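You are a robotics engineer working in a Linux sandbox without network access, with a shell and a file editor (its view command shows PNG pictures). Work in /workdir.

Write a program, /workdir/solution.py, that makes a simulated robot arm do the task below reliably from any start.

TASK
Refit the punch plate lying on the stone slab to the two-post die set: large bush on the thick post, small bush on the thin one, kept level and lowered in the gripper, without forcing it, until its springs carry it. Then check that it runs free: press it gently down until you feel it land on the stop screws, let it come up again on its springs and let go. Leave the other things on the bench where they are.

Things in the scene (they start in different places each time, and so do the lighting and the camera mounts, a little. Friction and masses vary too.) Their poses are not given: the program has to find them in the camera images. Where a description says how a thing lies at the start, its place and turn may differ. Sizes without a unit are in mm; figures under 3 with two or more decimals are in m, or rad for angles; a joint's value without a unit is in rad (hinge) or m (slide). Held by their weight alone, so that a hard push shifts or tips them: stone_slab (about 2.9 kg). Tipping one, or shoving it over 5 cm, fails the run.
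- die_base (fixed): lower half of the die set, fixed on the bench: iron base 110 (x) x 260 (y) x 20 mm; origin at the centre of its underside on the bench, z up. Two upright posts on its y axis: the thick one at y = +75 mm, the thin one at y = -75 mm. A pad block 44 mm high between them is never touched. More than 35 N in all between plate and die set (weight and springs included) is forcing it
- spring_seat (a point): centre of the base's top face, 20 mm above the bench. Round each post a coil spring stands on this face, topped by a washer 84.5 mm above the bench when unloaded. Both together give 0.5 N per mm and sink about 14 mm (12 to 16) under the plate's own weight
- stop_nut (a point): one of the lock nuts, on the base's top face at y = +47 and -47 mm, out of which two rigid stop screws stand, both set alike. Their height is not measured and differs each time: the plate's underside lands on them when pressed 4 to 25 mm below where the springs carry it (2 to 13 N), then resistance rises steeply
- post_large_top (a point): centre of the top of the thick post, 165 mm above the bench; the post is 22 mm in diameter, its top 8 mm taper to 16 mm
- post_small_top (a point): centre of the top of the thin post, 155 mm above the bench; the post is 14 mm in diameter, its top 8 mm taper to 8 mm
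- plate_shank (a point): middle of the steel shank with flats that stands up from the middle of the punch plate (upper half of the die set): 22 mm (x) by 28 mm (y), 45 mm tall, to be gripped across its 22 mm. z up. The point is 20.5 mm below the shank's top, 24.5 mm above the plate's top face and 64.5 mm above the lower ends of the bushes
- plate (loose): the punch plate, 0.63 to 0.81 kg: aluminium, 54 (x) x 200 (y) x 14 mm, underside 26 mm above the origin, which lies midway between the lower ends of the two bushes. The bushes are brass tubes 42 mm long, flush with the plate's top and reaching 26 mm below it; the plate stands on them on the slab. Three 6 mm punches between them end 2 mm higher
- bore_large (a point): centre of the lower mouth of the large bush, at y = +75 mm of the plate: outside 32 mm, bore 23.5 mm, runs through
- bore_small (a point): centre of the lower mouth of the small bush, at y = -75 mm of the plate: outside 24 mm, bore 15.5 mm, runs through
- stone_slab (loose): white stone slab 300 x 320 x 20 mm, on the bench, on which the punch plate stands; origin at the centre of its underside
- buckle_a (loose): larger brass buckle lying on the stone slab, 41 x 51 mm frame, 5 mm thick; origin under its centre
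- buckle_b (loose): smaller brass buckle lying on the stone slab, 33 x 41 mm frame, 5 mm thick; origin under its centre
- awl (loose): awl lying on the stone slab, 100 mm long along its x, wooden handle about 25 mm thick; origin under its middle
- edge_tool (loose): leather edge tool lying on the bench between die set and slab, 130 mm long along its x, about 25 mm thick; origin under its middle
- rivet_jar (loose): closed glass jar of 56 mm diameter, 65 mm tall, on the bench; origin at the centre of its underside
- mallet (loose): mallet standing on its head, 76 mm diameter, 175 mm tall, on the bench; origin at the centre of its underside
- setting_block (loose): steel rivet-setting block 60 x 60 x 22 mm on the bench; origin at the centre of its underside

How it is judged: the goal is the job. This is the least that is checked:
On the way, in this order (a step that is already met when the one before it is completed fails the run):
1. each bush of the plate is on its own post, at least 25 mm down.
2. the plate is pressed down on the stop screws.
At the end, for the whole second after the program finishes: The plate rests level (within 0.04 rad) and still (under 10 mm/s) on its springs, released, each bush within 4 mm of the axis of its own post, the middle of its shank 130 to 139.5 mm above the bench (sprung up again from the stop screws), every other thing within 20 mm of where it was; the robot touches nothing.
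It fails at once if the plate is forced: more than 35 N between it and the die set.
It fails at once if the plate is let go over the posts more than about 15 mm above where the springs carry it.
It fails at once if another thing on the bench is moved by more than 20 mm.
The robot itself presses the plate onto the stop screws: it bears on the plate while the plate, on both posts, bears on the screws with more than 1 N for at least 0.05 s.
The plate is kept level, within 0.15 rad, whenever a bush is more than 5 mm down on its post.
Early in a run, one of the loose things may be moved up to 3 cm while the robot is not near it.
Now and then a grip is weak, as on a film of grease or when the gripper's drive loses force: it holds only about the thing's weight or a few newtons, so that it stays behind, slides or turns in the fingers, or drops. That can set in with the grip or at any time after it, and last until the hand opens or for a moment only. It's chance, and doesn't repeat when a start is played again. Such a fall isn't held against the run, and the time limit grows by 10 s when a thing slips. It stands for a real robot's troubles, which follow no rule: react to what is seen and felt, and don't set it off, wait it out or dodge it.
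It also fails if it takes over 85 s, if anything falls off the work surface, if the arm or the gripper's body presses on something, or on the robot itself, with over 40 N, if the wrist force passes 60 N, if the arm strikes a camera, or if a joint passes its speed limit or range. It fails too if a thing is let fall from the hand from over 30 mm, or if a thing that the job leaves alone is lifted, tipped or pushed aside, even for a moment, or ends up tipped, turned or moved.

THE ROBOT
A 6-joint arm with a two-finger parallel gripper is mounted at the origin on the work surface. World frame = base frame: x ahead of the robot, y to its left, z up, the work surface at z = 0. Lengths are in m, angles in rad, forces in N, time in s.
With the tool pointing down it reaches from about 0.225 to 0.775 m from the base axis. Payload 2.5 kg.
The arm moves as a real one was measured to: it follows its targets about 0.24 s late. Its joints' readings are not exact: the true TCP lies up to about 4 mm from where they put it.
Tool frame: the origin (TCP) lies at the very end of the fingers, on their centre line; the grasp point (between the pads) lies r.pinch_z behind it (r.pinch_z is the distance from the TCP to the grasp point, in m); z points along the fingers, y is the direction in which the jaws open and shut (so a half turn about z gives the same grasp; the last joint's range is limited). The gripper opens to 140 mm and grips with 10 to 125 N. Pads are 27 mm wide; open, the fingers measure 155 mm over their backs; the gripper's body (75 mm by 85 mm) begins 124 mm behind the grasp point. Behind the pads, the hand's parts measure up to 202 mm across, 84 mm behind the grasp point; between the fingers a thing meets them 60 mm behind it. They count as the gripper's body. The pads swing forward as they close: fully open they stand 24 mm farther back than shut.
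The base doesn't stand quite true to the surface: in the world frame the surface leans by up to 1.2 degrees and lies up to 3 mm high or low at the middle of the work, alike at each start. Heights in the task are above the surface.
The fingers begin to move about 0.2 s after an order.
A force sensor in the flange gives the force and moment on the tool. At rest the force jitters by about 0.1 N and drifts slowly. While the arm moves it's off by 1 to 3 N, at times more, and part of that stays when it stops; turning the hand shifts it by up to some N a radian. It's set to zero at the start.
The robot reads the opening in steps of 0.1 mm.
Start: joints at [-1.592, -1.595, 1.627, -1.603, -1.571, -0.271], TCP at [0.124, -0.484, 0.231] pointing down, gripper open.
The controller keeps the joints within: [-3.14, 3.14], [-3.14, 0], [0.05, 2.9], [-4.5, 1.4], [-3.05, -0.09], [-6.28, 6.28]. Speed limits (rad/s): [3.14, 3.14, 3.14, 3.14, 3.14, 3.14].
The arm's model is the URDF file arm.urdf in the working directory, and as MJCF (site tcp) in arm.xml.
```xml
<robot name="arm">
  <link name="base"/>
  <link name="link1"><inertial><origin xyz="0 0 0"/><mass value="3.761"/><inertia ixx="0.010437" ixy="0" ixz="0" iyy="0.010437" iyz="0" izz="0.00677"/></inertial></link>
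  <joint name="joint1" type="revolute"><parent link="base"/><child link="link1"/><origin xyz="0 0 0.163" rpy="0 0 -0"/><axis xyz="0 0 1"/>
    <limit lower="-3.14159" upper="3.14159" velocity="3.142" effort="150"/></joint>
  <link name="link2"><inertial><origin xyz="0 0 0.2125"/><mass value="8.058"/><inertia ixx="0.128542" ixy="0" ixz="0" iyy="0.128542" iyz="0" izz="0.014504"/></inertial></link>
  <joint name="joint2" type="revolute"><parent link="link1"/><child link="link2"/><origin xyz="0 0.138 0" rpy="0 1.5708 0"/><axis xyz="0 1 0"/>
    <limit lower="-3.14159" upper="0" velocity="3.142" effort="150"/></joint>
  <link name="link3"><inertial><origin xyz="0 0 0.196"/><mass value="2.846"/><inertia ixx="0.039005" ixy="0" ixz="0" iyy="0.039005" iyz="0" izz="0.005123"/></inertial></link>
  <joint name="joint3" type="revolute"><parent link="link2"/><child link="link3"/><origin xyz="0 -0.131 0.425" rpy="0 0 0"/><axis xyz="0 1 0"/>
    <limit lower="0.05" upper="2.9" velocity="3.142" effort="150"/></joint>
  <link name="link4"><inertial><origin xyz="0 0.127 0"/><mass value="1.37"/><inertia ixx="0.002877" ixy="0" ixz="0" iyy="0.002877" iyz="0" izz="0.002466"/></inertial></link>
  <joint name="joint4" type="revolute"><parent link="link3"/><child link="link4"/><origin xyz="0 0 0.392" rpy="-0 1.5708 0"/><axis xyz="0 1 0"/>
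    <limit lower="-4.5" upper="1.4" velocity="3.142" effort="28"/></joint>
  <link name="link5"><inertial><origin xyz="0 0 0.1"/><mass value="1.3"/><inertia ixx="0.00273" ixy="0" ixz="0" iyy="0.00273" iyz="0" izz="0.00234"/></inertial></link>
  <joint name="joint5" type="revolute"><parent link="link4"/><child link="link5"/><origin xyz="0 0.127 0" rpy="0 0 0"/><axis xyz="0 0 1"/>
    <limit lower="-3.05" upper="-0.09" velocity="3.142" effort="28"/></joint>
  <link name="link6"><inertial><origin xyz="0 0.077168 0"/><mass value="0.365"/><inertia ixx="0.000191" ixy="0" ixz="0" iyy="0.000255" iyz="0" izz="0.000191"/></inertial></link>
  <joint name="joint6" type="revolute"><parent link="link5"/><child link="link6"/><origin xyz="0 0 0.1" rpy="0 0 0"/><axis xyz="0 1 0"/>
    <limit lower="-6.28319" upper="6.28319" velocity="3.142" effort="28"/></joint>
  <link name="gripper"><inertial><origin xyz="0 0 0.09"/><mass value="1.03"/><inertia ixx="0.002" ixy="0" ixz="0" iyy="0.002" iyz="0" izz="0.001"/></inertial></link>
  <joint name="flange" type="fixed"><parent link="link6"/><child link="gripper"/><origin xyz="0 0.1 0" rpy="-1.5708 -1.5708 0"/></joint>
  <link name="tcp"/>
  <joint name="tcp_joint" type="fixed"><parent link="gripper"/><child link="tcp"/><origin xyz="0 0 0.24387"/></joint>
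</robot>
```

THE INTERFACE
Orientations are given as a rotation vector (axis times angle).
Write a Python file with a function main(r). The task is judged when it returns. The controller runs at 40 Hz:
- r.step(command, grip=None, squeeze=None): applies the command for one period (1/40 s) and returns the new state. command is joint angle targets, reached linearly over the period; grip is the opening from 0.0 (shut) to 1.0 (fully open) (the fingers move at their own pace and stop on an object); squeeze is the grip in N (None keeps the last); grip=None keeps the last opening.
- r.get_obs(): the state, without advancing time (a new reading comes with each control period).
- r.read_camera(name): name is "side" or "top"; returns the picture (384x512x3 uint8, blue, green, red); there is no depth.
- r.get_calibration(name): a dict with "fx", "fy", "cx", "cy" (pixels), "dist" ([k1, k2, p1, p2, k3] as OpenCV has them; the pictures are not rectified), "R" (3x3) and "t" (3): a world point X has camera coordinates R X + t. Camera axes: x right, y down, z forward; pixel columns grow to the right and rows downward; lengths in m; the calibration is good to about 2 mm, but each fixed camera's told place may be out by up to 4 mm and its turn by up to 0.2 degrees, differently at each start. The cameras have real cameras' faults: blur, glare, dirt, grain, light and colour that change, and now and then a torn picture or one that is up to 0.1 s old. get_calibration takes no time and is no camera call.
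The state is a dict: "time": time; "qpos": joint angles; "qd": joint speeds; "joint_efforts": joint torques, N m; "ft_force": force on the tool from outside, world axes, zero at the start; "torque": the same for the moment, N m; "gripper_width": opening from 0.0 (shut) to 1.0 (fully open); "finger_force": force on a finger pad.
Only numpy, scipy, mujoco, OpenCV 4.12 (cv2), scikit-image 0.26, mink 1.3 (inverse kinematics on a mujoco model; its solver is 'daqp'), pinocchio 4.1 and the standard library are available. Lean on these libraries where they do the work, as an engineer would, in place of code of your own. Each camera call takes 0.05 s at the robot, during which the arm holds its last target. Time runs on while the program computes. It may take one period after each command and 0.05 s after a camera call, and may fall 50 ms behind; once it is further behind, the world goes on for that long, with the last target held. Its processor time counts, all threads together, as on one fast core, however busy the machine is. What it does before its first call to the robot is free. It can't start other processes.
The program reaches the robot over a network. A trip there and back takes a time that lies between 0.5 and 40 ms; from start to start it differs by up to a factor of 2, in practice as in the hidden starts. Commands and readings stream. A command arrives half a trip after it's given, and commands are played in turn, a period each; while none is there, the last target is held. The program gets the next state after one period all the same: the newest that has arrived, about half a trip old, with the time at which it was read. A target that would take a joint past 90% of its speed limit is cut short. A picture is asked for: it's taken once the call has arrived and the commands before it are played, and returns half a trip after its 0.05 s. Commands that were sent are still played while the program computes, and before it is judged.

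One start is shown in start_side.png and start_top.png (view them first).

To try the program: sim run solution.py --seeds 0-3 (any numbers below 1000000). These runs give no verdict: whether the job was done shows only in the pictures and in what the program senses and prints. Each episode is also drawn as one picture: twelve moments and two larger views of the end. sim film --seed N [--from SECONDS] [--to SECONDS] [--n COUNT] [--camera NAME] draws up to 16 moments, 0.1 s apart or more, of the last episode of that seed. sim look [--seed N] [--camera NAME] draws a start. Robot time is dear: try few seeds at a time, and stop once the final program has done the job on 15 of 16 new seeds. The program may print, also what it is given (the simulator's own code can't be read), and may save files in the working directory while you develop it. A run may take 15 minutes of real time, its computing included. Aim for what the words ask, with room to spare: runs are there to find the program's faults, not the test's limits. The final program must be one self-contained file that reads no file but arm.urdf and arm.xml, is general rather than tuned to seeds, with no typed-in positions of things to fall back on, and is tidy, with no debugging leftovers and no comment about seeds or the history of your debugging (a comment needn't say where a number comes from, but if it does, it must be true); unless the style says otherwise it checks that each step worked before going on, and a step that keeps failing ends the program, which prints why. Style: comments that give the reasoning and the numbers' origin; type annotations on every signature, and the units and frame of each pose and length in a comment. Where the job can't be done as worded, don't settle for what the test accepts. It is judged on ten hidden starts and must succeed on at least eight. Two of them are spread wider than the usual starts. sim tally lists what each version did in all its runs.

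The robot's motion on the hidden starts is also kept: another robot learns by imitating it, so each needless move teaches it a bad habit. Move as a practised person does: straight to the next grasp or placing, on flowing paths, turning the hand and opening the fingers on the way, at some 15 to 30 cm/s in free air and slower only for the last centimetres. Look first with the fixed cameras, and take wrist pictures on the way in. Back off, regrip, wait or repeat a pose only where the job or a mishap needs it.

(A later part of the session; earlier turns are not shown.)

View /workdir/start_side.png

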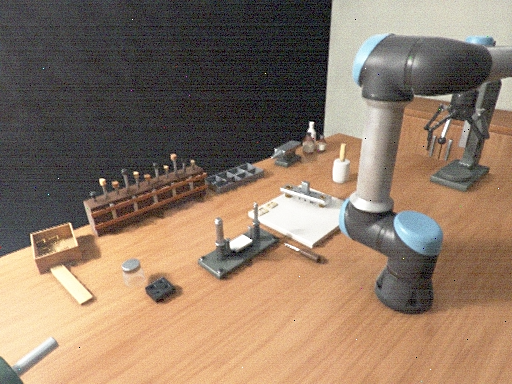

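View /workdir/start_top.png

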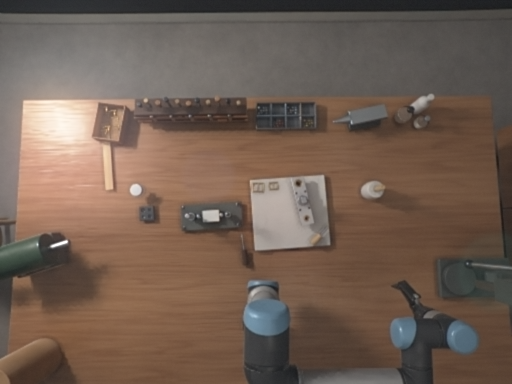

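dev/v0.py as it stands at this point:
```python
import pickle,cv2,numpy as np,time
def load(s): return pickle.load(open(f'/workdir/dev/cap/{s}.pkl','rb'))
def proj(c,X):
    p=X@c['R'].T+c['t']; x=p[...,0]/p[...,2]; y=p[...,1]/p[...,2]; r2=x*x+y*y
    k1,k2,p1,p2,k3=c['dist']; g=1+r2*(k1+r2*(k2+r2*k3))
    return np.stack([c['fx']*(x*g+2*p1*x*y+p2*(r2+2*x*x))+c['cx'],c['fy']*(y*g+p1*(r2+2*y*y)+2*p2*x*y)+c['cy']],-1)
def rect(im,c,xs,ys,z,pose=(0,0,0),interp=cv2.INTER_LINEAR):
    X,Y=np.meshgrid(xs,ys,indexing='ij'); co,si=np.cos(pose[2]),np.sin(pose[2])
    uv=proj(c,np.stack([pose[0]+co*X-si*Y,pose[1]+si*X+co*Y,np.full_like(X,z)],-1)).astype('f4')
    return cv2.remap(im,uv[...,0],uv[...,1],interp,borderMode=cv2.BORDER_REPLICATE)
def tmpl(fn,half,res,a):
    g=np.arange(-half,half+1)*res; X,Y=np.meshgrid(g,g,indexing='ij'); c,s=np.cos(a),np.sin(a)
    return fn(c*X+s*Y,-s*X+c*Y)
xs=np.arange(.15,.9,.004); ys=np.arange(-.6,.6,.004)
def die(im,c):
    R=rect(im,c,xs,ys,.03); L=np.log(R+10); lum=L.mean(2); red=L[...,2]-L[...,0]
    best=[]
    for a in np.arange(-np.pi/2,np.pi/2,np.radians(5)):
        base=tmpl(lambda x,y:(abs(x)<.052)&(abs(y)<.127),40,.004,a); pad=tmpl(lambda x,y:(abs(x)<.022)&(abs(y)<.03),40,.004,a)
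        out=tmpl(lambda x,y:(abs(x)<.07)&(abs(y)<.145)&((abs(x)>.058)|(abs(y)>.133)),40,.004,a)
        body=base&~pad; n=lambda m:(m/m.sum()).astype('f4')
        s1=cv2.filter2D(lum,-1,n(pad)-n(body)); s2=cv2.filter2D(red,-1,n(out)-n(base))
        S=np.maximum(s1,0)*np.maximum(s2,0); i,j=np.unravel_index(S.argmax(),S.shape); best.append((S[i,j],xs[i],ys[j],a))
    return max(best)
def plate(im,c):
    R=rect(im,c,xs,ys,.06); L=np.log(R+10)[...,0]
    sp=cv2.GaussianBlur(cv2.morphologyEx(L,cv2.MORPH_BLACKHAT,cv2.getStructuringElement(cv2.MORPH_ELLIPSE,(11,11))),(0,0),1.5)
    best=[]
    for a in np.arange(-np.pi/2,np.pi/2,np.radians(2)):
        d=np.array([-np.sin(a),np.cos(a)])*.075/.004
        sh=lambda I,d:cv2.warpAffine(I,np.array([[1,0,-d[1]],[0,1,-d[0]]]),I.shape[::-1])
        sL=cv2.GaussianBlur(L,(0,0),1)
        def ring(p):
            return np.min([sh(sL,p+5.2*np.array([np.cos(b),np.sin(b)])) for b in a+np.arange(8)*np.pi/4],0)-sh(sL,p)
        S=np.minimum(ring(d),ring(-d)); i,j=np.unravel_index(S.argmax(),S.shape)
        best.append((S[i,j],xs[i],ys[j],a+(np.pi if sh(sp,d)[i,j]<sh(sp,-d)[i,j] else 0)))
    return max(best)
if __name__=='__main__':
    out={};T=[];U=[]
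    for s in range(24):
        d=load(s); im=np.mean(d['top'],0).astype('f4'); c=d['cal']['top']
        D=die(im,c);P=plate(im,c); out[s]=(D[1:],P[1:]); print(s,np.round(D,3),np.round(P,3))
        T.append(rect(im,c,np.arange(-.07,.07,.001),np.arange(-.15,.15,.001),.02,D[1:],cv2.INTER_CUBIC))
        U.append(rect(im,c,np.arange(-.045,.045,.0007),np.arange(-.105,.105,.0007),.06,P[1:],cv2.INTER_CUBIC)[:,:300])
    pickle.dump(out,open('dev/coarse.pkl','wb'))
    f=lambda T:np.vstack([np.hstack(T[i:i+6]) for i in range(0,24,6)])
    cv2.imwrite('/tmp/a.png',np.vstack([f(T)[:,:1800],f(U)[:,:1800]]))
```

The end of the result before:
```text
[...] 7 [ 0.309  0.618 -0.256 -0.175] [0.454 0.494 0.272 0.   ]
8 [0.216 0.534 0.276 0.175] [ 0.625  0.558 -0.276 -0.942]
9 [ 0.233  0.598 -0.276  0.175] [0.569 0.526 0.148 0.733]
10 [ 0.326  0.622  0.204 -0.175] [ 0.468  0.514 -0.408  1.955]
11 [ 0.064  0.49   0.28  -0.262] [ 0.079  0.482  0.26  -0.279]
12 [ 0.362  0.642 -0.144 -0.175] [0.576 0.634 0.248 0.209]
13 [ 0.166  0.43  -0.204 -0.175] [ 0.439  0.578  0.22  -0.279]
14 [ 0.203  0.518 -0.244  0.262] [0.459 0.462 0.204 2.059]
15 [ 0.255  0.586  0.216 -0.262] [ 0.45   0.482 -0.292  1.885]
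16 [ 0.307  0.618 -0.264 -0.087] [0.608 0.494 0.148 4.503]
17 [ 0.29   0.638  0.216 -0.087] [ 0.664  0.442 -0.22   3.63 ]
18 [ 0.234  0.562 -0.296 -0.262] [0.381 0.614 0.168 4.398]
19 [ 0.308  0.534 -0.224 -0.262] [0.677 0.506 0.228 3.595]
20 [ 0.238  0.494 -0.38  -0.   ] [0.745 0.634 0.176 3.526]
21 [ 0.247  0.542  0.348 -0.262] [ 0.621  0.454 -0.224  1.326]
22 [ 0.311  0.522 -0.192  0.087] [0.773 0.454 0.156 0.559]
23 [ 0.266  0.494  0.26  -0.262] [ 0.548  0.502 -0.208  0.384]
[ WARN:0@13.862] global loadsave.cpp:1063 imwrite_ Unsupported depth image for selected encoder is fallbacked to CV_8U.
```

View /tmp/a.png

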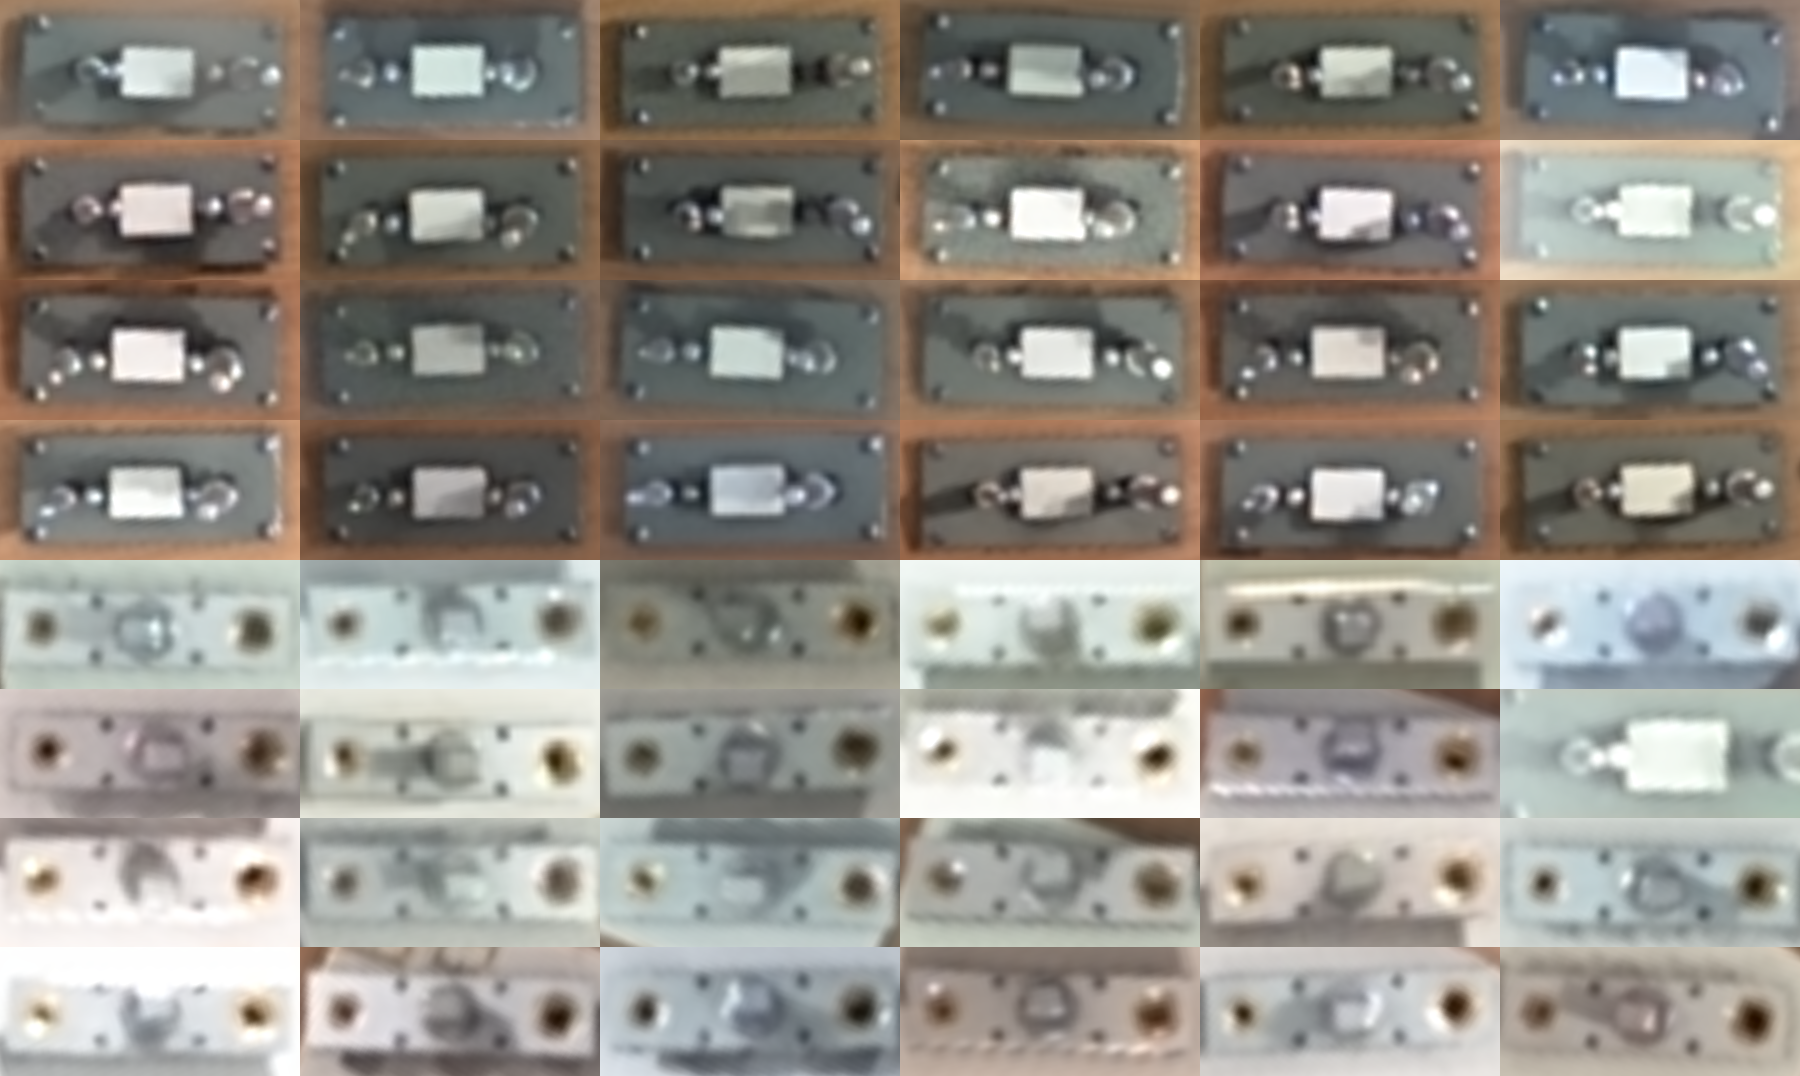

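```bash
cd /workdir; cat > dev/exp1.py <<'E'
import numpy as np, pickle, mujoco, cv2
from scipy.spatial.transform import Rotation as Ro
m=mujoco.MjModel.from_xml_path('arm.xml'); d=mujoco.MjData(m)
def fk(q):
    d.qpos[:]=q; mujoco.mj_kinematics(m,d); return d.site_xpos[0].copy(), d.site_xmat[0].reshape(3,3).copy()
def ik(p,R,q):
    q=q.copy()
    for i in range(4):
        a,B=fk(q); mujoco.mj_comPos(m,d); J=np.zeros((6,6)); mujoco.mj_jacSite(m,d,J[:3],J[3:],0)
        q+=np.linalg.solve(J,np.r_[p-a,Ro.from_matrix(R@B.T).as_rotvec()])
    return q
def Rt(a): return Ro.from_euler('z',a).as_matrix()@np.array([[0,1,0],[1,0,0],[0,0,-1.]])
def main(r):
    D,P=pickle.load(open('/workdir/dev/coarse.pkl','rb'))[int(open('/workdir/dev/seed').read())]
    o=r.get_obs(); S=dict(q=o['qpos'].copy()); S['p'],R=fk(S['q']); S['a']=np.arctan2(R[1,1],R[0,1]); log=[]; pics=[]
    def step(p,a,tag,**k):
        S['p']=np.array(p);S['a']=a;S['q']=ik(S['p'],Rt(a),S['q']); o=r.step(S['q'],**k); log.append(dict(o,cmd=S['q'],p=S['p'],tag=tag,tcp=fk(o['qpos'])[0])); return o
    def move(p,a,T,tag,**k):
        p0,a0=S['p'],S['a']; n=int(T*40)
        for i in range(1,n+1):
            s=i/n; s=s**3*(10-15*s+6*s*s); step(p0+s*(np.array(p)-p0),a0+s*(a-a0),tag,**k)
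    def hold(T,tag,**k): move(S['p'],S['a'],T,tag,**k)
    def pic(): pics.append(dict(top=r.read_camera('top'),side=r.read_camera('side'),obs=r.get_obs()))
    pic()
    a=S['a']+(P[2]-S['a']+np.pi/2)%np.pi-np.pi/2
    move([P[0],P[1],.22],a,3.5,'go',grip=.4); move([P[0],P[1],.0657],a,1.5,'down'); hold(.6,'h');pic()
    hold(1.5,'close',grip=0,squeeze=80); pic()
    move([P[0],P[1],.235],a,1.5,'lift'); hold(1,'h2'); pic()
    b=a+(D[2]-P[2]+np.pi)%(2*np.pi)-np.pi
    move([D[0],D[1],.235],b,2.5,'carry'); hold(1,'h3'); pic()
    move([D[0],D[1],.218],b,.7,'low'); hold(1,'h4'); pic();pic()
    f0=np.mean([l['ft_force'] for l in log[-10:]],0)
    for i in range(1400):
        o=step(S['p']-[0,0,.004/40],b,'ins')
        if np.linalg.norm(o['ft_force']-f0)>8: break
    hold(1,'h5'); pic()
    move(S['p']+[0,0,.01],b,1,'up'); hold(1,'h6')
    pickle.dump((log,pics,{n:r.get_calibration(n) for n in('top','side')}),open('/workdir/dev/exp.pkl','wb'))
E
cat > dev/plot1.py <<'E'
import pickle,sys,numpy as np,cv2
log,pics,cal=pickle.load(open(sys.argv[1],'rb'))
np.set_printoptions(precision=2,suppress=True,linewidth=200)
for i,l in enumerate(log):
    if i%int(sys.argv[2])==0: print('%6.2f %6s'%(l['time'],l['tag']),l['p']*1e3,(l['tcp']-l['p'])*1e3,l['ft_force'],l['torque']*1e3,'%.1f %.0f'%(l['gripper_width']*140,l['finger_force']))
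T=[np.vstack([cv2.resize(p['top'][120:300,130:390],None,fx=2,fy=2,interpolation=2),cv2.resize(p['side'][110:290,140:400],None,fx=2,fy=2,interpolation=2)]) for p in pics]
cv2.imwrite('/tmp/a.png',np.vstack([np.hstack(T[:4]),np.hstack(T[4:8])]))
E
echo 0 > dev/seed; sim run dev/exp1.py --seeds 0; cp dev/exp.pkl dev/exp0.pkl; python dev/plot1.py dev/exp0.pkl 6; python -c "import matplotlib"; ls pics
```

View /tmp/a.png

```text
seed 0: ran (22.3 s)
  peaks (forces smoothed over 0.04 s; joint_speed as a share of its limit): {'wrist_N': 8.01, 'joint_speed': 0.33}
seed 0 drawn, picture: /workdir/pics/film_27_0.png
1 run
  0.13     go [ 123.61 -484.49  231.19] [-0. -0.  0.] [-0.14 -0.13  0.13] [-5.82  4.22  2.36] 140.0 0
  0.28     go [ 124.05 -484.13  231.18] [-0.42 -0.35  0.01] [ 0.06 -0.2   0.09] [-8.35 -5.89 -4.65] 140.0 0
  0.43     go [ 126.29 -482.32  231.12] [-2.35 -1.9   0.06] [-0.16 -0.23 -0.23] [-22.22  11.4   -1.99] 113.5 0
  0.58     go [ 131.41 -478.18  230.97] [-5.95 -4.81  0.16] [-0.83 -0.06 -0.67] [-24.06  32.5    0.57] 76.0 0
  0.73     go [ 140.14 -471.12  230.71] [-10.9   -8.83   0.29] [-0.79 -0.35 -0.28] [-23.22  34.14   6.76] 56.0 0
  0.88     go [ 152.86 -460.83  230.35] [-16.68 -13.56   0.47] [-0.96 -0.6  -0.26] [-38.87  36.03   5.45] 56.0 0
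  1.03     go [ 169.65 -447.25  229.86] [-22.8  -18.62   0.65] [-0.24  0.24  0.58] [-32.15  35.87  11.09] 56.0 0
  1.18     go [ 190.32 -430.53  229.26] [-28.83 -23.67   0.85] [-0.19 -0.55 -0.06] [-16.35  41.98   2.09] 56.0 0
  1.33     go [ 214.47 -411.    228.56] [-34.39 -28.4    1.03] [-1.47  0.   -0.31] [-25.7   44.29   6.34] 56.0 0
  1.48     go [ 241.52 -389.13  227.78] [-39.19 -32.56   1.19] [-0.2   0.11  0.37] [-31.96  40.42  -8.39] 56.0 0
  1.63     go [ 270.74 -365.5   226.93] [-42.99 -35.93   1.3 ] [-0.14 -0.22  0.95] [-32.41  32.35   2.43] 56.0 0
  1.78     go [ 301.3  -340.78  226.05] [-45.62 -38.36   1.42] [-1.9   0.42 -0.48] [-8.92 18.84 -0.94] 56.0 0
  1.93     go [ 332.31 -315.7   225.15] [-47.01 -39.66   1.41] [0.88 0.04 0.36] [-11.69  14.81  -1.43] 56.0 0
  2.08     go [ 362.87 -290.99  224.26] [-47.07 -39.84   1.43] [-0.41 -0.25 -0.08] [-1.11  4.26 -6.16] 56.0 0
  2.23     go [ 392.08 -267.36  223.42] [-45.8  -38.83   1.4 ] [-0.24  0.51  0.28] [ 9.91 -4.61  3.88] 56.0 0
  2.38     go [ 419.13 -245.49  222.63] [-43.24 -36.68   1.36] [-0.58 -0.57 -0.77] [18.04 -6.83  8.03] 56.0 0
  2.53     go [ 443.29 -225.95  221.93] [-39.49 -33.48   1.28] [-1.99 -0.21  0.32] [ 12.49 -22.19  -4.49] 56.0 0
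  2.68     go [ 463.96 -209.23  221.33] [-34.7  -29.37   1.16] [-0.04  0.11 -0.79] [ 12.37 -32.62 -13.48] 56.0 0
  2.83     go [ 480.75 -195.66  220.85] [-29.14 -24.58   0.99] [ 0.46  0.72 -0.04] [ 28.36 -24.52  -7.1 ] 56.0 0
  2.98     go [ 493.47 -185.37  220.48] [-23.09 -19.41   0.79] [ 0.25 -0.52  0.21] [ 30.36 -30.59   3.22] 56.0 0
  3.13     go [ 502.2  -178.31  220.23] [-16.94 -14.17   0.57] [ 0.07  0.02 -0.3 ] [ 14.09 -34.98  -6.81] 56.0 0
  3.28     go [ 507.32 -174.17  220.08] [-11.12  -9.25   0.36] [ 0.39 -0.08 -0.07] [ 22.64 -37.99  -4.85] 56.0 0
  3.43     go [ 509.55 -172.36  220.01] [-6.14 -5.08  0.22] [0.   0.08 0.18] [ 19.22 -21.23   1.45] 56.0 0
  3.58     go [ 510. -172.  220.] [-2.55 -2.1   0.06] [ 0.05 -0.03 -0.12] [ 11.63 -14.1   -4.45] 56.0 0
  3.73   down [ 510.   -172.    219.21] [-0.81 -0.66  0.79] [ 0.07  0.02 -0.34] [ 4.23 -8.27  8.  ] 56.0 0
  3.88   down [ 510.   -172.    212.91] [-0.2  -0.21  6.47] [ 0.17 -0.22 -0.  ] [-7.57 -6.99 -3.01] 56.0 0
  4.03   down [ 510.   -172.    198.13] [ 0.01 -0.1  17.09] [-0.28  0.4   0.91] [ 16.03 -11.94  -2.33] 56.0 0
  4.18   down [ 510.  -172.   175.4] [ 0.18 -0.15 29.1 ] [ 0.4  -0.77  0.55] [12.85 -8.19 -4.15] 56.0 0
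  4.33   down [ 510.   -172.    147.67] [ 0.36 -0.24 38.52] [-0.31  0.07  0.52] [1.09 1.81 3.14] 56.0 0
  4.48   down [ 510.   -172.    119.18] [ 0.54 -0.35 42.61] [ 0.1   0.61 -0.18] [  2.9  -16.69   8.27] 56.0 0
  4.63   down [ 510.   -172.     94.37] [ 0.61 -0.39 40.34] [ 0.81  0.33 -0.19] [ 6.51 -2.86  0.73] 56.0 0
  4.78   down [ 510.   -172.     76.74] [ 0.51 -0.33 32.2 ] [-0.21 -0.49 -0.44] [-1.76 -3.56  5.71] 56.0 0
  4.93   down [ 510.   -172.     67.74] [ 0.29 -0.2  20.48] [ 0.82  0.87 -0.09] [12.25 -6.77 -3.58] 56.0 0
  5.08   down [ 510.   -172.     65.71] [ 0.08 -0.06  9.19] [ 0.25 -0.09 -0.79] [ -4.85 -17.11   5.19] 56.0 0
  5.23      h [ 510.  -172.    65.7] [ 0.01 -0.01  2.97] [ 0.28 -0.38  0.11] [  2.04 -11.25  10.45] 56.0 0
  5.38      h [ 510.  -172.    65.7] [-0.01  0.01  0.86] [0.32 0.26 0.17] [  6.8  -11.88  -0.31] 56.0 0
  5.53      h [ 510.  -172.    65.7] [-0.01  0.    0.24] [ 0.26 -0.07  0.05] [ -2.97 -12.39   5.08] 56.0 0
  5.68      h [ 510.  -172.    65.7] [-0.    0.    0.07] [0.36 0.02 0.31] [ 13.46 -12.28  -0.59] 56.0 0
  5.95  close [ 510.  -172.    65.7] [0.   0.   0.01] [ 0.32 -0.02  0.09] [-10.05  -4.35 -10.21] 56.0 0
  6.10  close [ 510.  -172.    65.7] [0.   0.   0.01] [0.24 0.19 0.21] [ 1.02 -1.68  3.75] 41.9 0
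  6.25  close [ 510.  -172.    65.7] [ 0.33 -0.19  0.38] [ 0.75 -0.49  3.81] [ -20.31 -241.83  -16.8 ] 19.9 80
  6.40  close [ 510.  -172.    65.7] [ 0.33 -0.19  0.37] [ 0.89 -0.6   3.67] [ -31.51 -273.44  -23.95] 19.9 80
  6.55  close [ 510.  -172.    65.7] [ 0.33 -0.19  0.37] [ 1.   -0.53  3.76] [ -26.41 -268.45  -19.91] 19.9 80
  6.70  close [ 510.  -172.    65.7] [ 0.33 -0.19  0.37] [ 0.95 -0.48  3.7 ] [ -32.4  -255.69  -11.18] 19.9 80
  6.85  close [ 510.  -172.    65.7] [ 0.33 -0.19  0.37] [ 1.13 -0.56  3.83] [ -26.15 -260.55  -14.72] 19.9 80
  7.00  close [ 510.  -172.    65.7] [ 0.33 -0.18  0.37] [ 0.95 -0.25  3.73] [ -31.87 -262.43  -25.96] 19.9 80
  7.15  close [ 510.  -172.    65.7] [ 0.33 -0.19  0.37] [ 0.87 -0.53  3.58] [ -30.5  -268.89  -25.26] 19.9 80
  7.30  close [ 510.  -172.    65.7] [ 0.33 -0.19  0.37] [ 1.01 -0.42  3.73] [ -28.16 -268.39  -22.34] 19.9 80
  7.57   lift [ 510.   -172.     66.56] [ 0.33 -0.19 -0.49] [ 1.09 -0.58  3.52] [ -44.07 -297.69  -12.58] 19.9 80
  7.72   lift [ 510.   -172.     73.47] [-0.13  0.11 -7.21] [ 0.7   0.14 -7.51] [-29.5  -87.31   2.94] 19.9 78
  7.87   lift [ 510.  -172.    89.7] [ -0.55   0.35 -19.44] [ 0.58  0.1  -7.73] [ -8.02 -44.51   5.27] 19.9 78
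  8.02   lift [ 510.   -172.    114.64] [ -0.47   0.3  -32.65] [ 0.01 -0.42 -8.39] [-12.29 -36.61  -5.06] 19.9 78
  8.17   lift [ 510.   -172.    145.06] [ -0.22   0.15 -43.07] [-0.67 -0.02 -7.87] [-10.56 -27.39  -9.46] 19.9 78
  8.32   lift [ 510.   -172.    176.32] [  0.11  -0.06 -47.69] [ 0.07 -0.4  -7.59] [ -9.98 -44.54   4.3 ] 19.9 78
  8.47   lift [ 510.   -172.    203.54] [  0.36  -0.23 -45.22] [-0.48 -0.29 -7.44] [-11.96 -52.8  -11.21] 19.9 78
  8.62   lift [ 510.   -172.    222.89] [  0.42  -0.26 -36.25] [ 0.43 -1.28 -7.58] [-24.97 -37.03  -8.31] 19.9 78
  8.77   lift [ 510.   -172.    232.76] [  0.28  -0.18 -23.3 ] [ 1.42  0.02 -7.04] [-24.89 -33.31   4.79] 19.9 78
  8.92   lift [ 510.   -172.    234.99] [  0.06  -0.04 -10.8 ] [-0.05 -0.02 -6.27] [-16.25 -33.92  -3.98] 19.9 78
  9.07     h2 [ 510. -172.  235.] [-0.13  0.09 -3.94] [-0.18 -0.39 -7.09] [-20.98 -30.68  -5.73] 19.9 78
  9.22     h2 [ 510. -172.  235.] [-0.24  0.16 -1.63] [ 0.12 -0.35 -7.34] [-15.02 -42.76   3.46] 19.9 78
  9.37     h2 [ 510. -172.  235.] [-0.28  0.19 -0.94] [ 0.5  -0.03 -7.41] [-11.84 -43.58  -1.67] 19.9 78
  9.52     h2 [ 510. -172.  235.] [-0.3   0.2  -0.75] [ 0.25 -0.1  -7.49] [-14.36 -43.3   -3.57] 19.9 78
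  9.67     h2 [ 510. -172.  235.] [-0.3  0.2 -0.7] [ 0.04 -0.15 -7.46] [-15.91 -39.03  -2.22] 19.9 78
  9.82     h2 [ 510. -172.  235.] [-0.3   0.2  -0.68] [ 0.33 -0.   -7.53] [ -6.22 -33.19   2.16] 19.9 78
 10.08  carry [ 510. -172.  235.] [-0.3   0.19 -0.68] [ 0.34  0.07 -7.47] [ -6.17 -38.68   3.18] 19.9 78
 10.23  carry [ 509.99 -170.51  235.  ] [-0.29 -1.26 -0.67] [ 0.19 -0.12 -7.36] [-35.95 -44.92  -2.64] 19.9 78
 10.38  carry [ 509.93 -163.33  235.  ] [-0.25 -7.41 -0.69] [ 0.12 -0.49 -7.45] [-96.28 -38.22  -7.25] 19.9 78
 10.53  carry [ 509.8  -147.54  235.  ] [ -0.14 -18.33  -0.7 ] [ 0.55 -0.98 -7.06] [-160.02  -41.2     6.75] 19.9 78
 10.68  carry [ 509.59 -121.9   235.  ] [  0.02 -32.26  -0.75] [ 0.98 -1.27 -6.26] [-192.82  -36.62    6.94] 19.9 78
 10.83  carry [509.29 -86.55 235.  ] [  0.39 -47.1   -0.67] [ 0.13 -1.72 -7.68] [-195.71  -44.89   -5.9 ] 19.9 78
 10.98  carry [508.93 -42.77 235.  ] [  0.85 -60.9   -0.65] [ 1.07 -1.65 -7.32] [-215.69  -45.9    -8.21] 19.9 78
 11.13  carry [508.52   7.3  235.  ] [  1.4  -72.18  -0.62] [ 0.5  -1.74 -6.87] [-164.06  -62.24   -1.39] 19.9 78
 11.28  carry [508.07  60.93 235.  ] [  1.94 -79.86  -0.6 ] [ 0.48 -1.04 -6.98] [-117.26  -80.19   -4.66] 19.9 78
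 11.43  carry [507.63 115.07 235.  ] [  2.35 -83.24  -0.59] [ 1.94 -1.91 -9.13] [ -72.22 -101.48   -5.03] 19.9 78
 11.58  carry [507.2  166.65 235.  ] [  2.54 -82.    -0.57] [ 1.32 -0.34 -7.67] [ -16.45 -107.41   14.09] 19.9 78
 11.73  carry [506.82 212.8  235.  ] [  2.45 -76.17  -0.5 ] [ 3.7  -2.05 -6.67] [  35.4  -104.62  -13.47] 19.9 78
 11.88  carry [506.5  251.15 235.  ] [  2.13 -66.23  -0.45] [ 2.01 -1.84 -8.19] [  77.45 -130.81    1.77] 19.9 78
 12.03  carry [506.26 280.11 235.  ] [  1.61 -53.12  -0.46] [ 2.51 -1.53 -8.12] [ 130.53 -123.27    4.99] 19.9 78
 12.18  carry [506.11 299.12 235.  ] [  1.   -38.24  -0.52] [ 3.48 -0.59 -6.9 ] [ 145.51 -134.74   -4.75] 19.9 78
 12.33  carry [506.03 308.93 235.  ] [  0.43 -23.51  -0.62] [ 3.35 -0.15 -6.58] [ 136.8  -132.74   -3.81] 19.9 78
 12.48  carry [506.   311.88 235.  ] [ -0.   -11.21  -0.65] [ 3.07 -0.29 -6.85] [  89.2  -155.87    0.7 ] 19.9 78
 12.63     h3 [506. 312. 235.] [-0.23 -3.9  -0.76] [ 2.93 -0.89 -6.9 ] [  42.45 -147.38    1.24] 19.9 78
 12.78     h3 [506. 312. 235.] [-0.31 -1.24 -0.76] [ 3.18 -1.29 -7.1 ] [  -8.79 -151.96   -3.2 ] 19.9 78
 12.93     h3 [506. 312. 235.] [-0.33 -0.44 -0.76] [ 3.32 -1.54 -7.29] [ -48.29 -163.33    2.22] 19.9 78
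 13.08     h3 [506. 312. 235.] [-0.33 -0.21 -0.75] [ 3.57 -1.65 -7.07] [ -42.48 -162.48   -0.68] 19.9 78
 13.23     h3 [506. 312. 235.] [-0.33 -0.14 -0.75] [ 3.53 -1.63 -7.27] [ -62.2  -154.57    8.65] 19.9 78
 13.38     h3 [506. 312. 235.] [-0.33 -0.13 -0.75] [ 3.55 -1.66 -7.3 ] [ -63.73 -157.35    8.77] 19.9 78
 13.53     h3 [506. 312. 235.] [-0.33 -0.12 -0.75] [ 3.56 -1.67 -7.29] [ -64.1  -155.35    2.23] 19.9 78
 13.80    low [506.   312.   234.27] [-0.33 -0.12 -0.03] [ 3.28 -1.79 -7.13] [ -64.76 -147.39   -5.17] 19.9 78
 13.95    low [506.   312.   229.81] [-0.3  -0.11  3.9 ] [ 2.88 -1.58 -6.78] [ -55.93 -149.63   10.16] 19.9 78
 14.10    low [506.   312.   223.19] [-0.28 -0.1   7.66] [ 3.01 -1.21 -6.18] [ -57.34 -153.83    3.17] 19.9 78
 14.25    low [506.   312.   218.73] [-0.31 -0.11  6.94] [ 3.33 -1.53 -7.02] [ -51.96 -153.01    3.75] 19.9 78
 14.40     h4 [506. 312. 218.] [-0.32 -0.11  2.87] [ 3.65 -1.95 -7.33] [ -56.6  -163.13   11.1 ] 19.9 78
 14.55     h4 [506. 312. 218.] [-0.37 -0.13  0.37] [ 3.25 -1.53 -7.15] [ -63.9  -144.01    3.55] 19.9 78
 14.70     h4 [506. 312. 218.] [-0.36 -0.13 -0.42] [ 3.38 -1.63 -7.1 ] [ -60.51 -147.55    9.92] 19.9 78
 14.85     h4 [506. 312. 218.] [-0.35 -0.13 -0.66] [ 3.27 -1.68 -7.14] [ -56.84 -152.64    2.42] 19.9 78
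 15.00     h4 [506. 312. 218.] [-0.35 -0.13 -0.72] [ 3.23 -1.58 -7.22] [ -55.67 -145.05    4.11] 19.9 78
 15.15     h4 [506. 312. 218.] [-0.35 -0.12 -0.75] [ 3.03 -1.53 -7.18] [ -64.82 -163.52   -7.92] 19.9 78
 15.30     h4 [506. 312. 218.] [-0.35 -0.13 -0.75] [ 3.39 -1.55 -7.18] [ -47.13 -150.03    2.27] 19.9 78
 15.68    ins [506.  312.  217.7] [-0.35 -0.12 -0.45] [ 3.43 -1.63 -6.97] [ -51.   -158.75   21.19] 19.9 78
 15.82    ins [506.  312.  217.1] [-0.35 -0.12 -0.03] [ 3.25 -1.53 -7.23] [ -49.58 -143.46    4.62] 19.9 78
 15.97    ins [506.  312.  216.5] [-0.35 -0.13  0.13] [ 3.12 -1.16 -7.14] [ -46.94 -152.9     7.62] 19.9 78
 16.12    ins [506.  312.  215.9] [-0.35 -0.13  0.17] [ 3.43 -1.35 -7.28] [ -47.9  -148.91    0.9 ] 19.9 78
 16.27    ins [506.  312.  215.3] [-0.35 -0.13  0.18] [ 3.26 -1.48 -6.96] [ -58.33 -151.33    2.09] 19.9 78
 16.43    ins [506.  312.  214.7] [-0.35 -0.13  0.19] [ 2.99 -1.46 -6.95] [ -48.6  -141.21   11.44] 19.9 78
 16.57    ins [506.  312.  214.1] [-0.35 -0.13  0.19] [ 3.2  -1.36 -7.1 ] [ -56.17 -146.47    6.71] 19.9 78
 16.73    ins [506.  312.  213.5] [-0.35 -0.13  0.19] [ 3.25 -1.09 -7.27] [ -49.55 -140.33    4.76] 19.9 78
 16.88    ins [506.  312.  212.9] [-0.35 -0.13  0.19] [ 3.39 -1.27 -7.08] [ -40.79 -157.63    0.57] 19.9 78
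 17.02    ins [506.  312.  212.3] [-0.36 -0.13  0.19] [ 3.23 -1.56 -6.95] [ -54.49 -155.97    1.61] 19.9 78
 17.18    ins [506.  312.  211.7] [-0.36 -0.13  0.19] [ 3.31 -1.35 -6.94] [ -52.8  -154.3     2.51] 19.9 78
 17.32    ins [506.  312.  211.1] [-0.35 -0.12  0.21] [ 3.12 -1.56 -6.61] [ -43.88 -136.03   18.45] 19.9 78
 17.48    ins [506.  312.  210.5] [-0.26 -0.08  0.41] [ 3.03 -1.78 -4.37] [ -9.31 -62.8   17.11] 19.9 79
 17.62    ins [506.  312.  209.9] [-0.18 -0.01  0.61] [ 2.74 -2.   -2.8 ] [145.36  12.25  35.28] 19.9 79
 17.77    ins [506.  312.  209.3] [-0.1   0.03  0.82] [ 2.38 -2.37 -0.29] [122.85 125.72  55.57] 19.9 79
 17.93     h5 [506.  312.  208.9] [-0.    0.05  0.87] [ 2.04 -2.74  2.27] [117.64 206.11  71.61] 19.9 79
 18.07     h5 [506.  312.  208.9] [0.09 0.07 0.61] [ 2.04 -3.18  4.34] [105.87 268.49  83.2 ] 19.9 80
 18.23     h5 [506.  312.  208.9] [0.12 0.07 0.54] [ 1.79 -3.67  4.94] [ 95.02 316.57  91.21] 19.9 80
 18.38     h5 [506.  312.  208.9] [0.13 0.07 0.51] [ 1.64 -3.41  5.16] [ 88.51 338.51  93.52] 19.9 80
 18.52     h5 [506.  312.  208.9] [0.13 0.07 0.5 ] [ 1.72 -3.61  5.29] [ 72.32 343.68  86.89] 19.9 80
 18.68     h5 [506.  312.  208.9] [0.12 0.07 0.49] [ 1.81 -3.58  5.23] [ 75.99 342.26 101.41] 19.9 80
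 18.82     h5 [506.  312.  208.9] [0.13 0.07 0.5 ] [ 1.83 -3.76  5.15] [ 66.52 353.67  97.03] 19.9 80
 19.09     up [506.   312.   208.99] [0.13 0.07 0.41] [ 1.68 -3.73  5.09] [ 78.32 338.08 107.18] 19.9 80
 19.24     up [506.   312.   209.94] [ 0.12  0.08 -0.48] [ 1.83 -3.07  4.45] [168.26 242.34  81.55] 19.9 80
 19.39     up [506.   312.   212.07] [ 0.03  0.15 -2.25] [ 2.85 -1.4   0.2 ] [527.47 -66.71  32.12] 19.9 79
 19.54     up [506.   312.   214.83] [-0.19  0.08 -4.  ] [ 3.4  -1.03 -5.36] [ 306.29 -171.31   15.94] 19.9 78
 19.69     up [506.   312.   217.27] [-0.36 -0.13 -4.56] [ 3.39 -1.44 -7.41] [ -47.67 -162.35    9.6 ] 19.9 78
 19.84     up [506.   312.   218.63] [-0.34 -0.12 -3.52] [ 3.18 -1.49 -7.59] [ -45.74 -147.56   -3.41] 19.9 78
 19.99     up [506.  312.  218.9] [-0.33 -0.12 -2.01] [ 3.56 -1.36 -7.18] [ -52.34 -143.01    1.85] 19.9 78
 20.14     h6 [506.  312.  218.9] [-0.34 -0.12 -1.15] [ 3.23 -1.51 -7.23] [ -41.89 -148.22    3.4 ] 19.9 78
 20.29     h6 [506.  312.  218.9] [-0.35 -0.12 -0.87] [ 3.37 -1.33 -7.39] [ -56.29 -142.54   -4.77] 19.9 78
 20.44     h6 [506.  312.  218.9] [-0.35 -0.13 -0.79] [ 3.49 -1.16 -7.4 ] [ -34.13 -140.28    6.09] 19.9 78
 20.59     h6 [506.  312.  218.9] [-0.35 -0.12 -0.76] [ 3.65 -1.42 -7.38] [ -40.33 -152.     -0.35] 19.9 78
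 20.74     h6 [506.  312.  218.9] [-0.35 -0.12 -0.75] [ 3.28 -1.35 -7.53] [ -42.61 -152.75    4.28] 19.9 78
 20.89     h6 [506.  312.  218.9] [-0.35 -0.12 -0.75] [ 3.36 -1.48 -7.41] [ -42.32 -153.69    3.43] 19.9 78
film_27_0.png
Traceback (most recent call last):
  File "<string>", line 1, in <module>
    import matplotlib
ModuleNotFoundError: No module named 'matplotlib'
```

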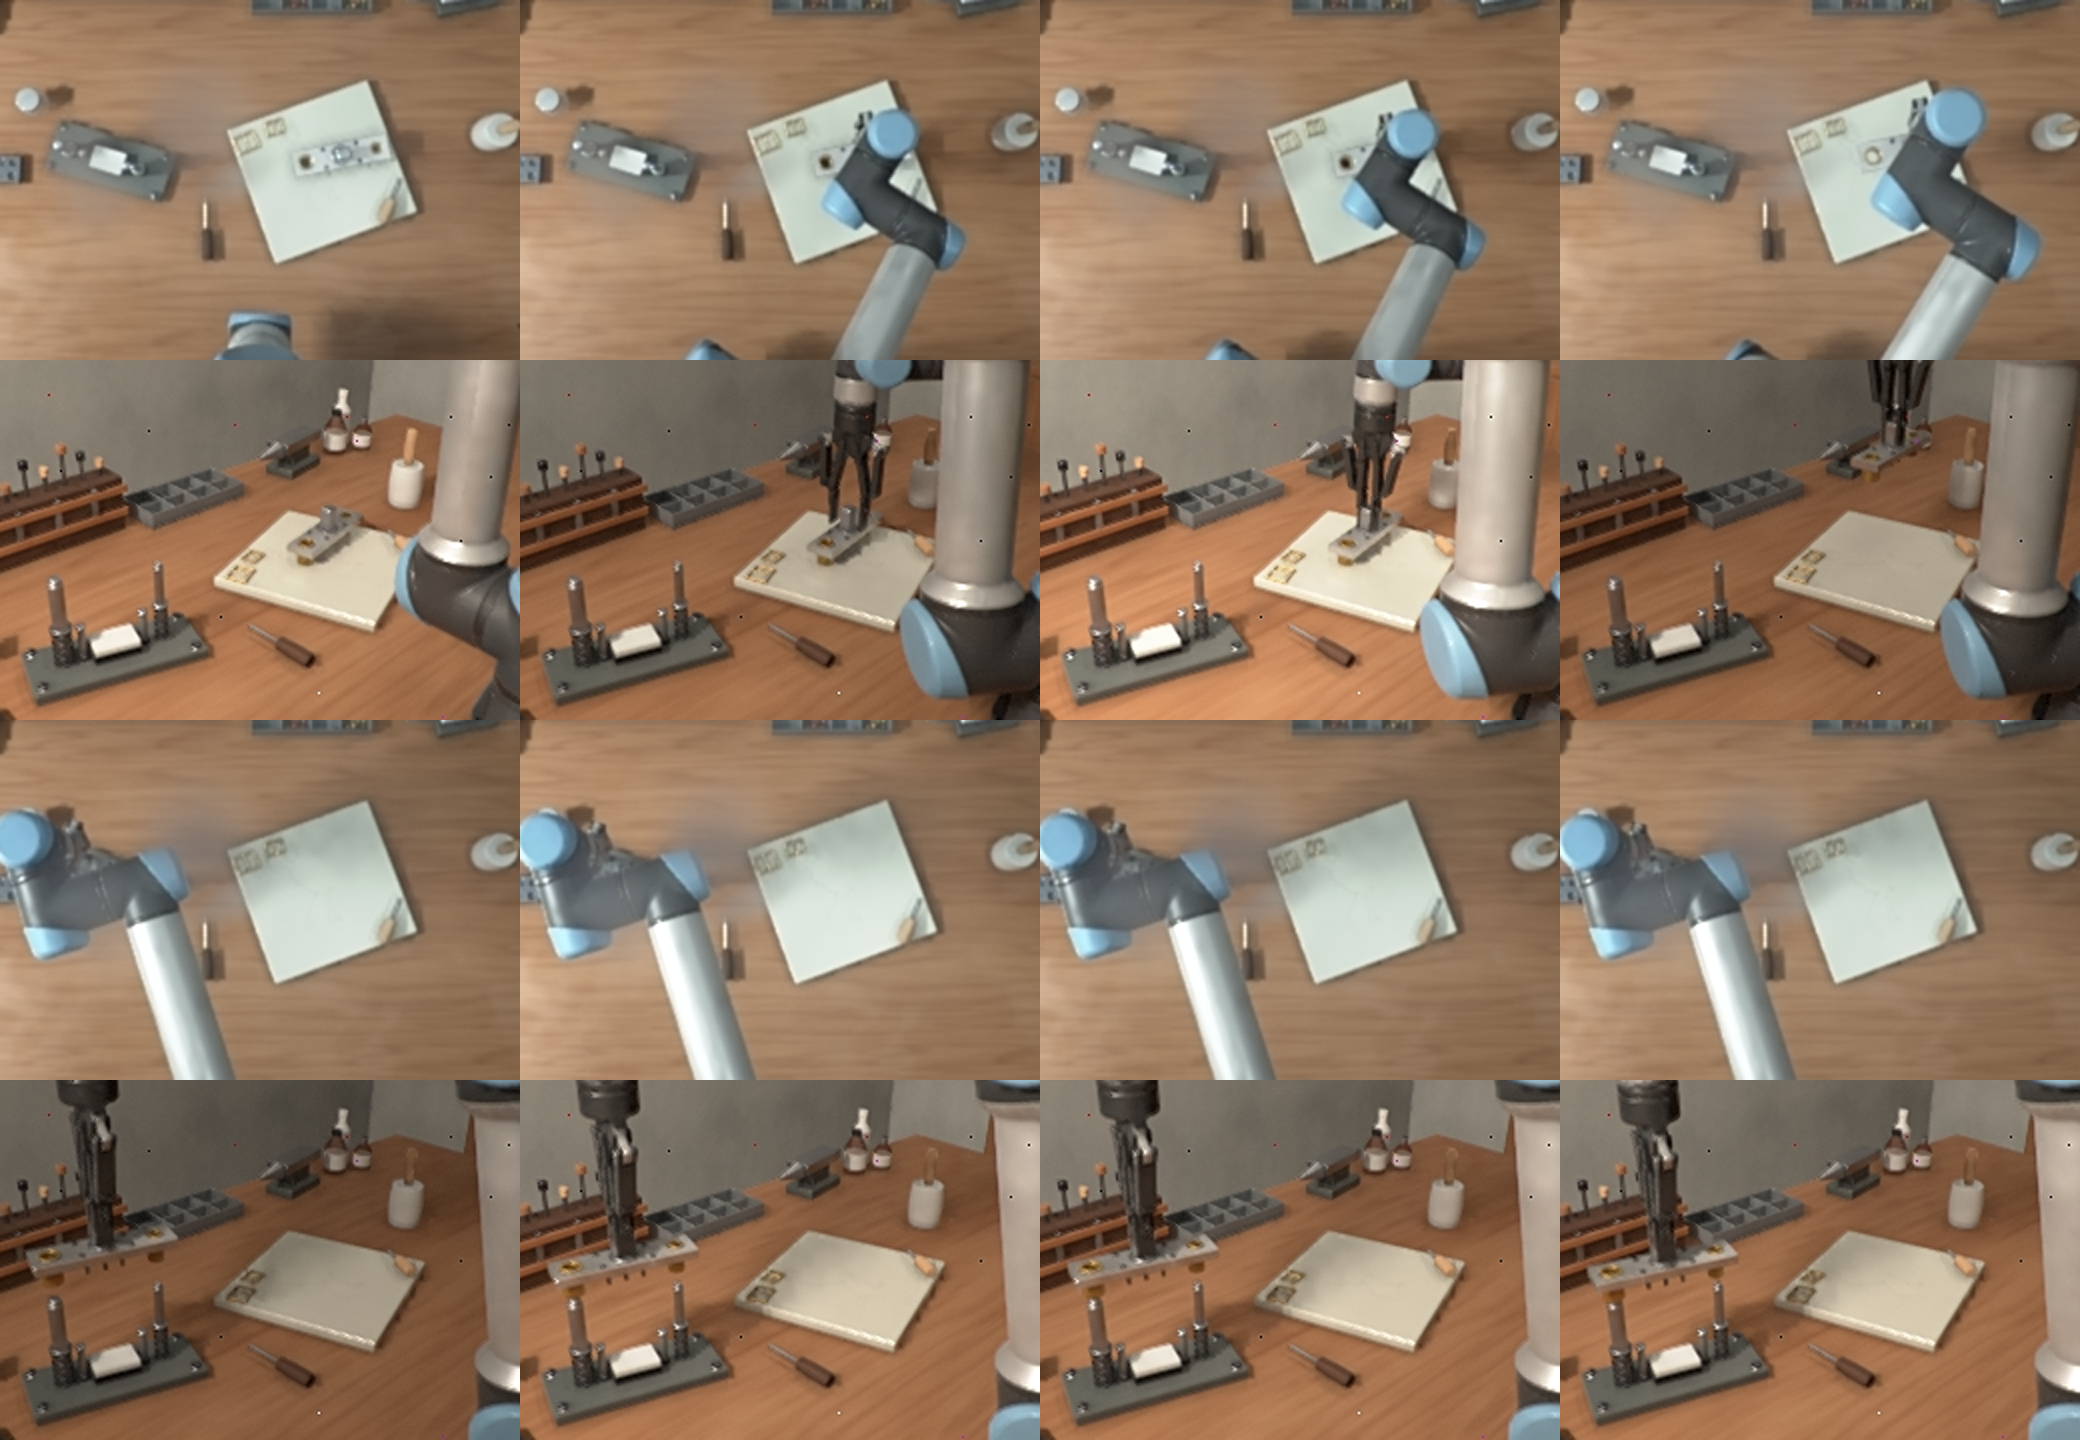

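```bash
cd /workdir; python - <<'E'
import pickle,cv2,numpy as np
log,pics,cal=pickle.load(open('dev/exp0.pkl','rb'))
im=np.mean([pics[5]['side'],pics[6]['side']],0)
a=cv2.resize(im[170:290,140:255],None,fx=8,fy=8,interpolation=cv2.INTER_CUBIC)
d=pickle.load(open('dev/cap/7.pkl','rb'));b=np.mean(d['side'],0)[190:310,150:265]
d=pickle.load(open('dev/cap/14.pkl','rb'));b[60:]=np.mean(d['side'],0)[210:270,170:285]
b=cv2.resize(b,None,fx=8,fy=8,interpolation=cv2.INTER_CUBIC)
cv2.imwrite('/tmp/a.png',np.clip(np.hstack([a*1.3,b]),0,255).astype('u1'))
E
```

View /tmp/a.png

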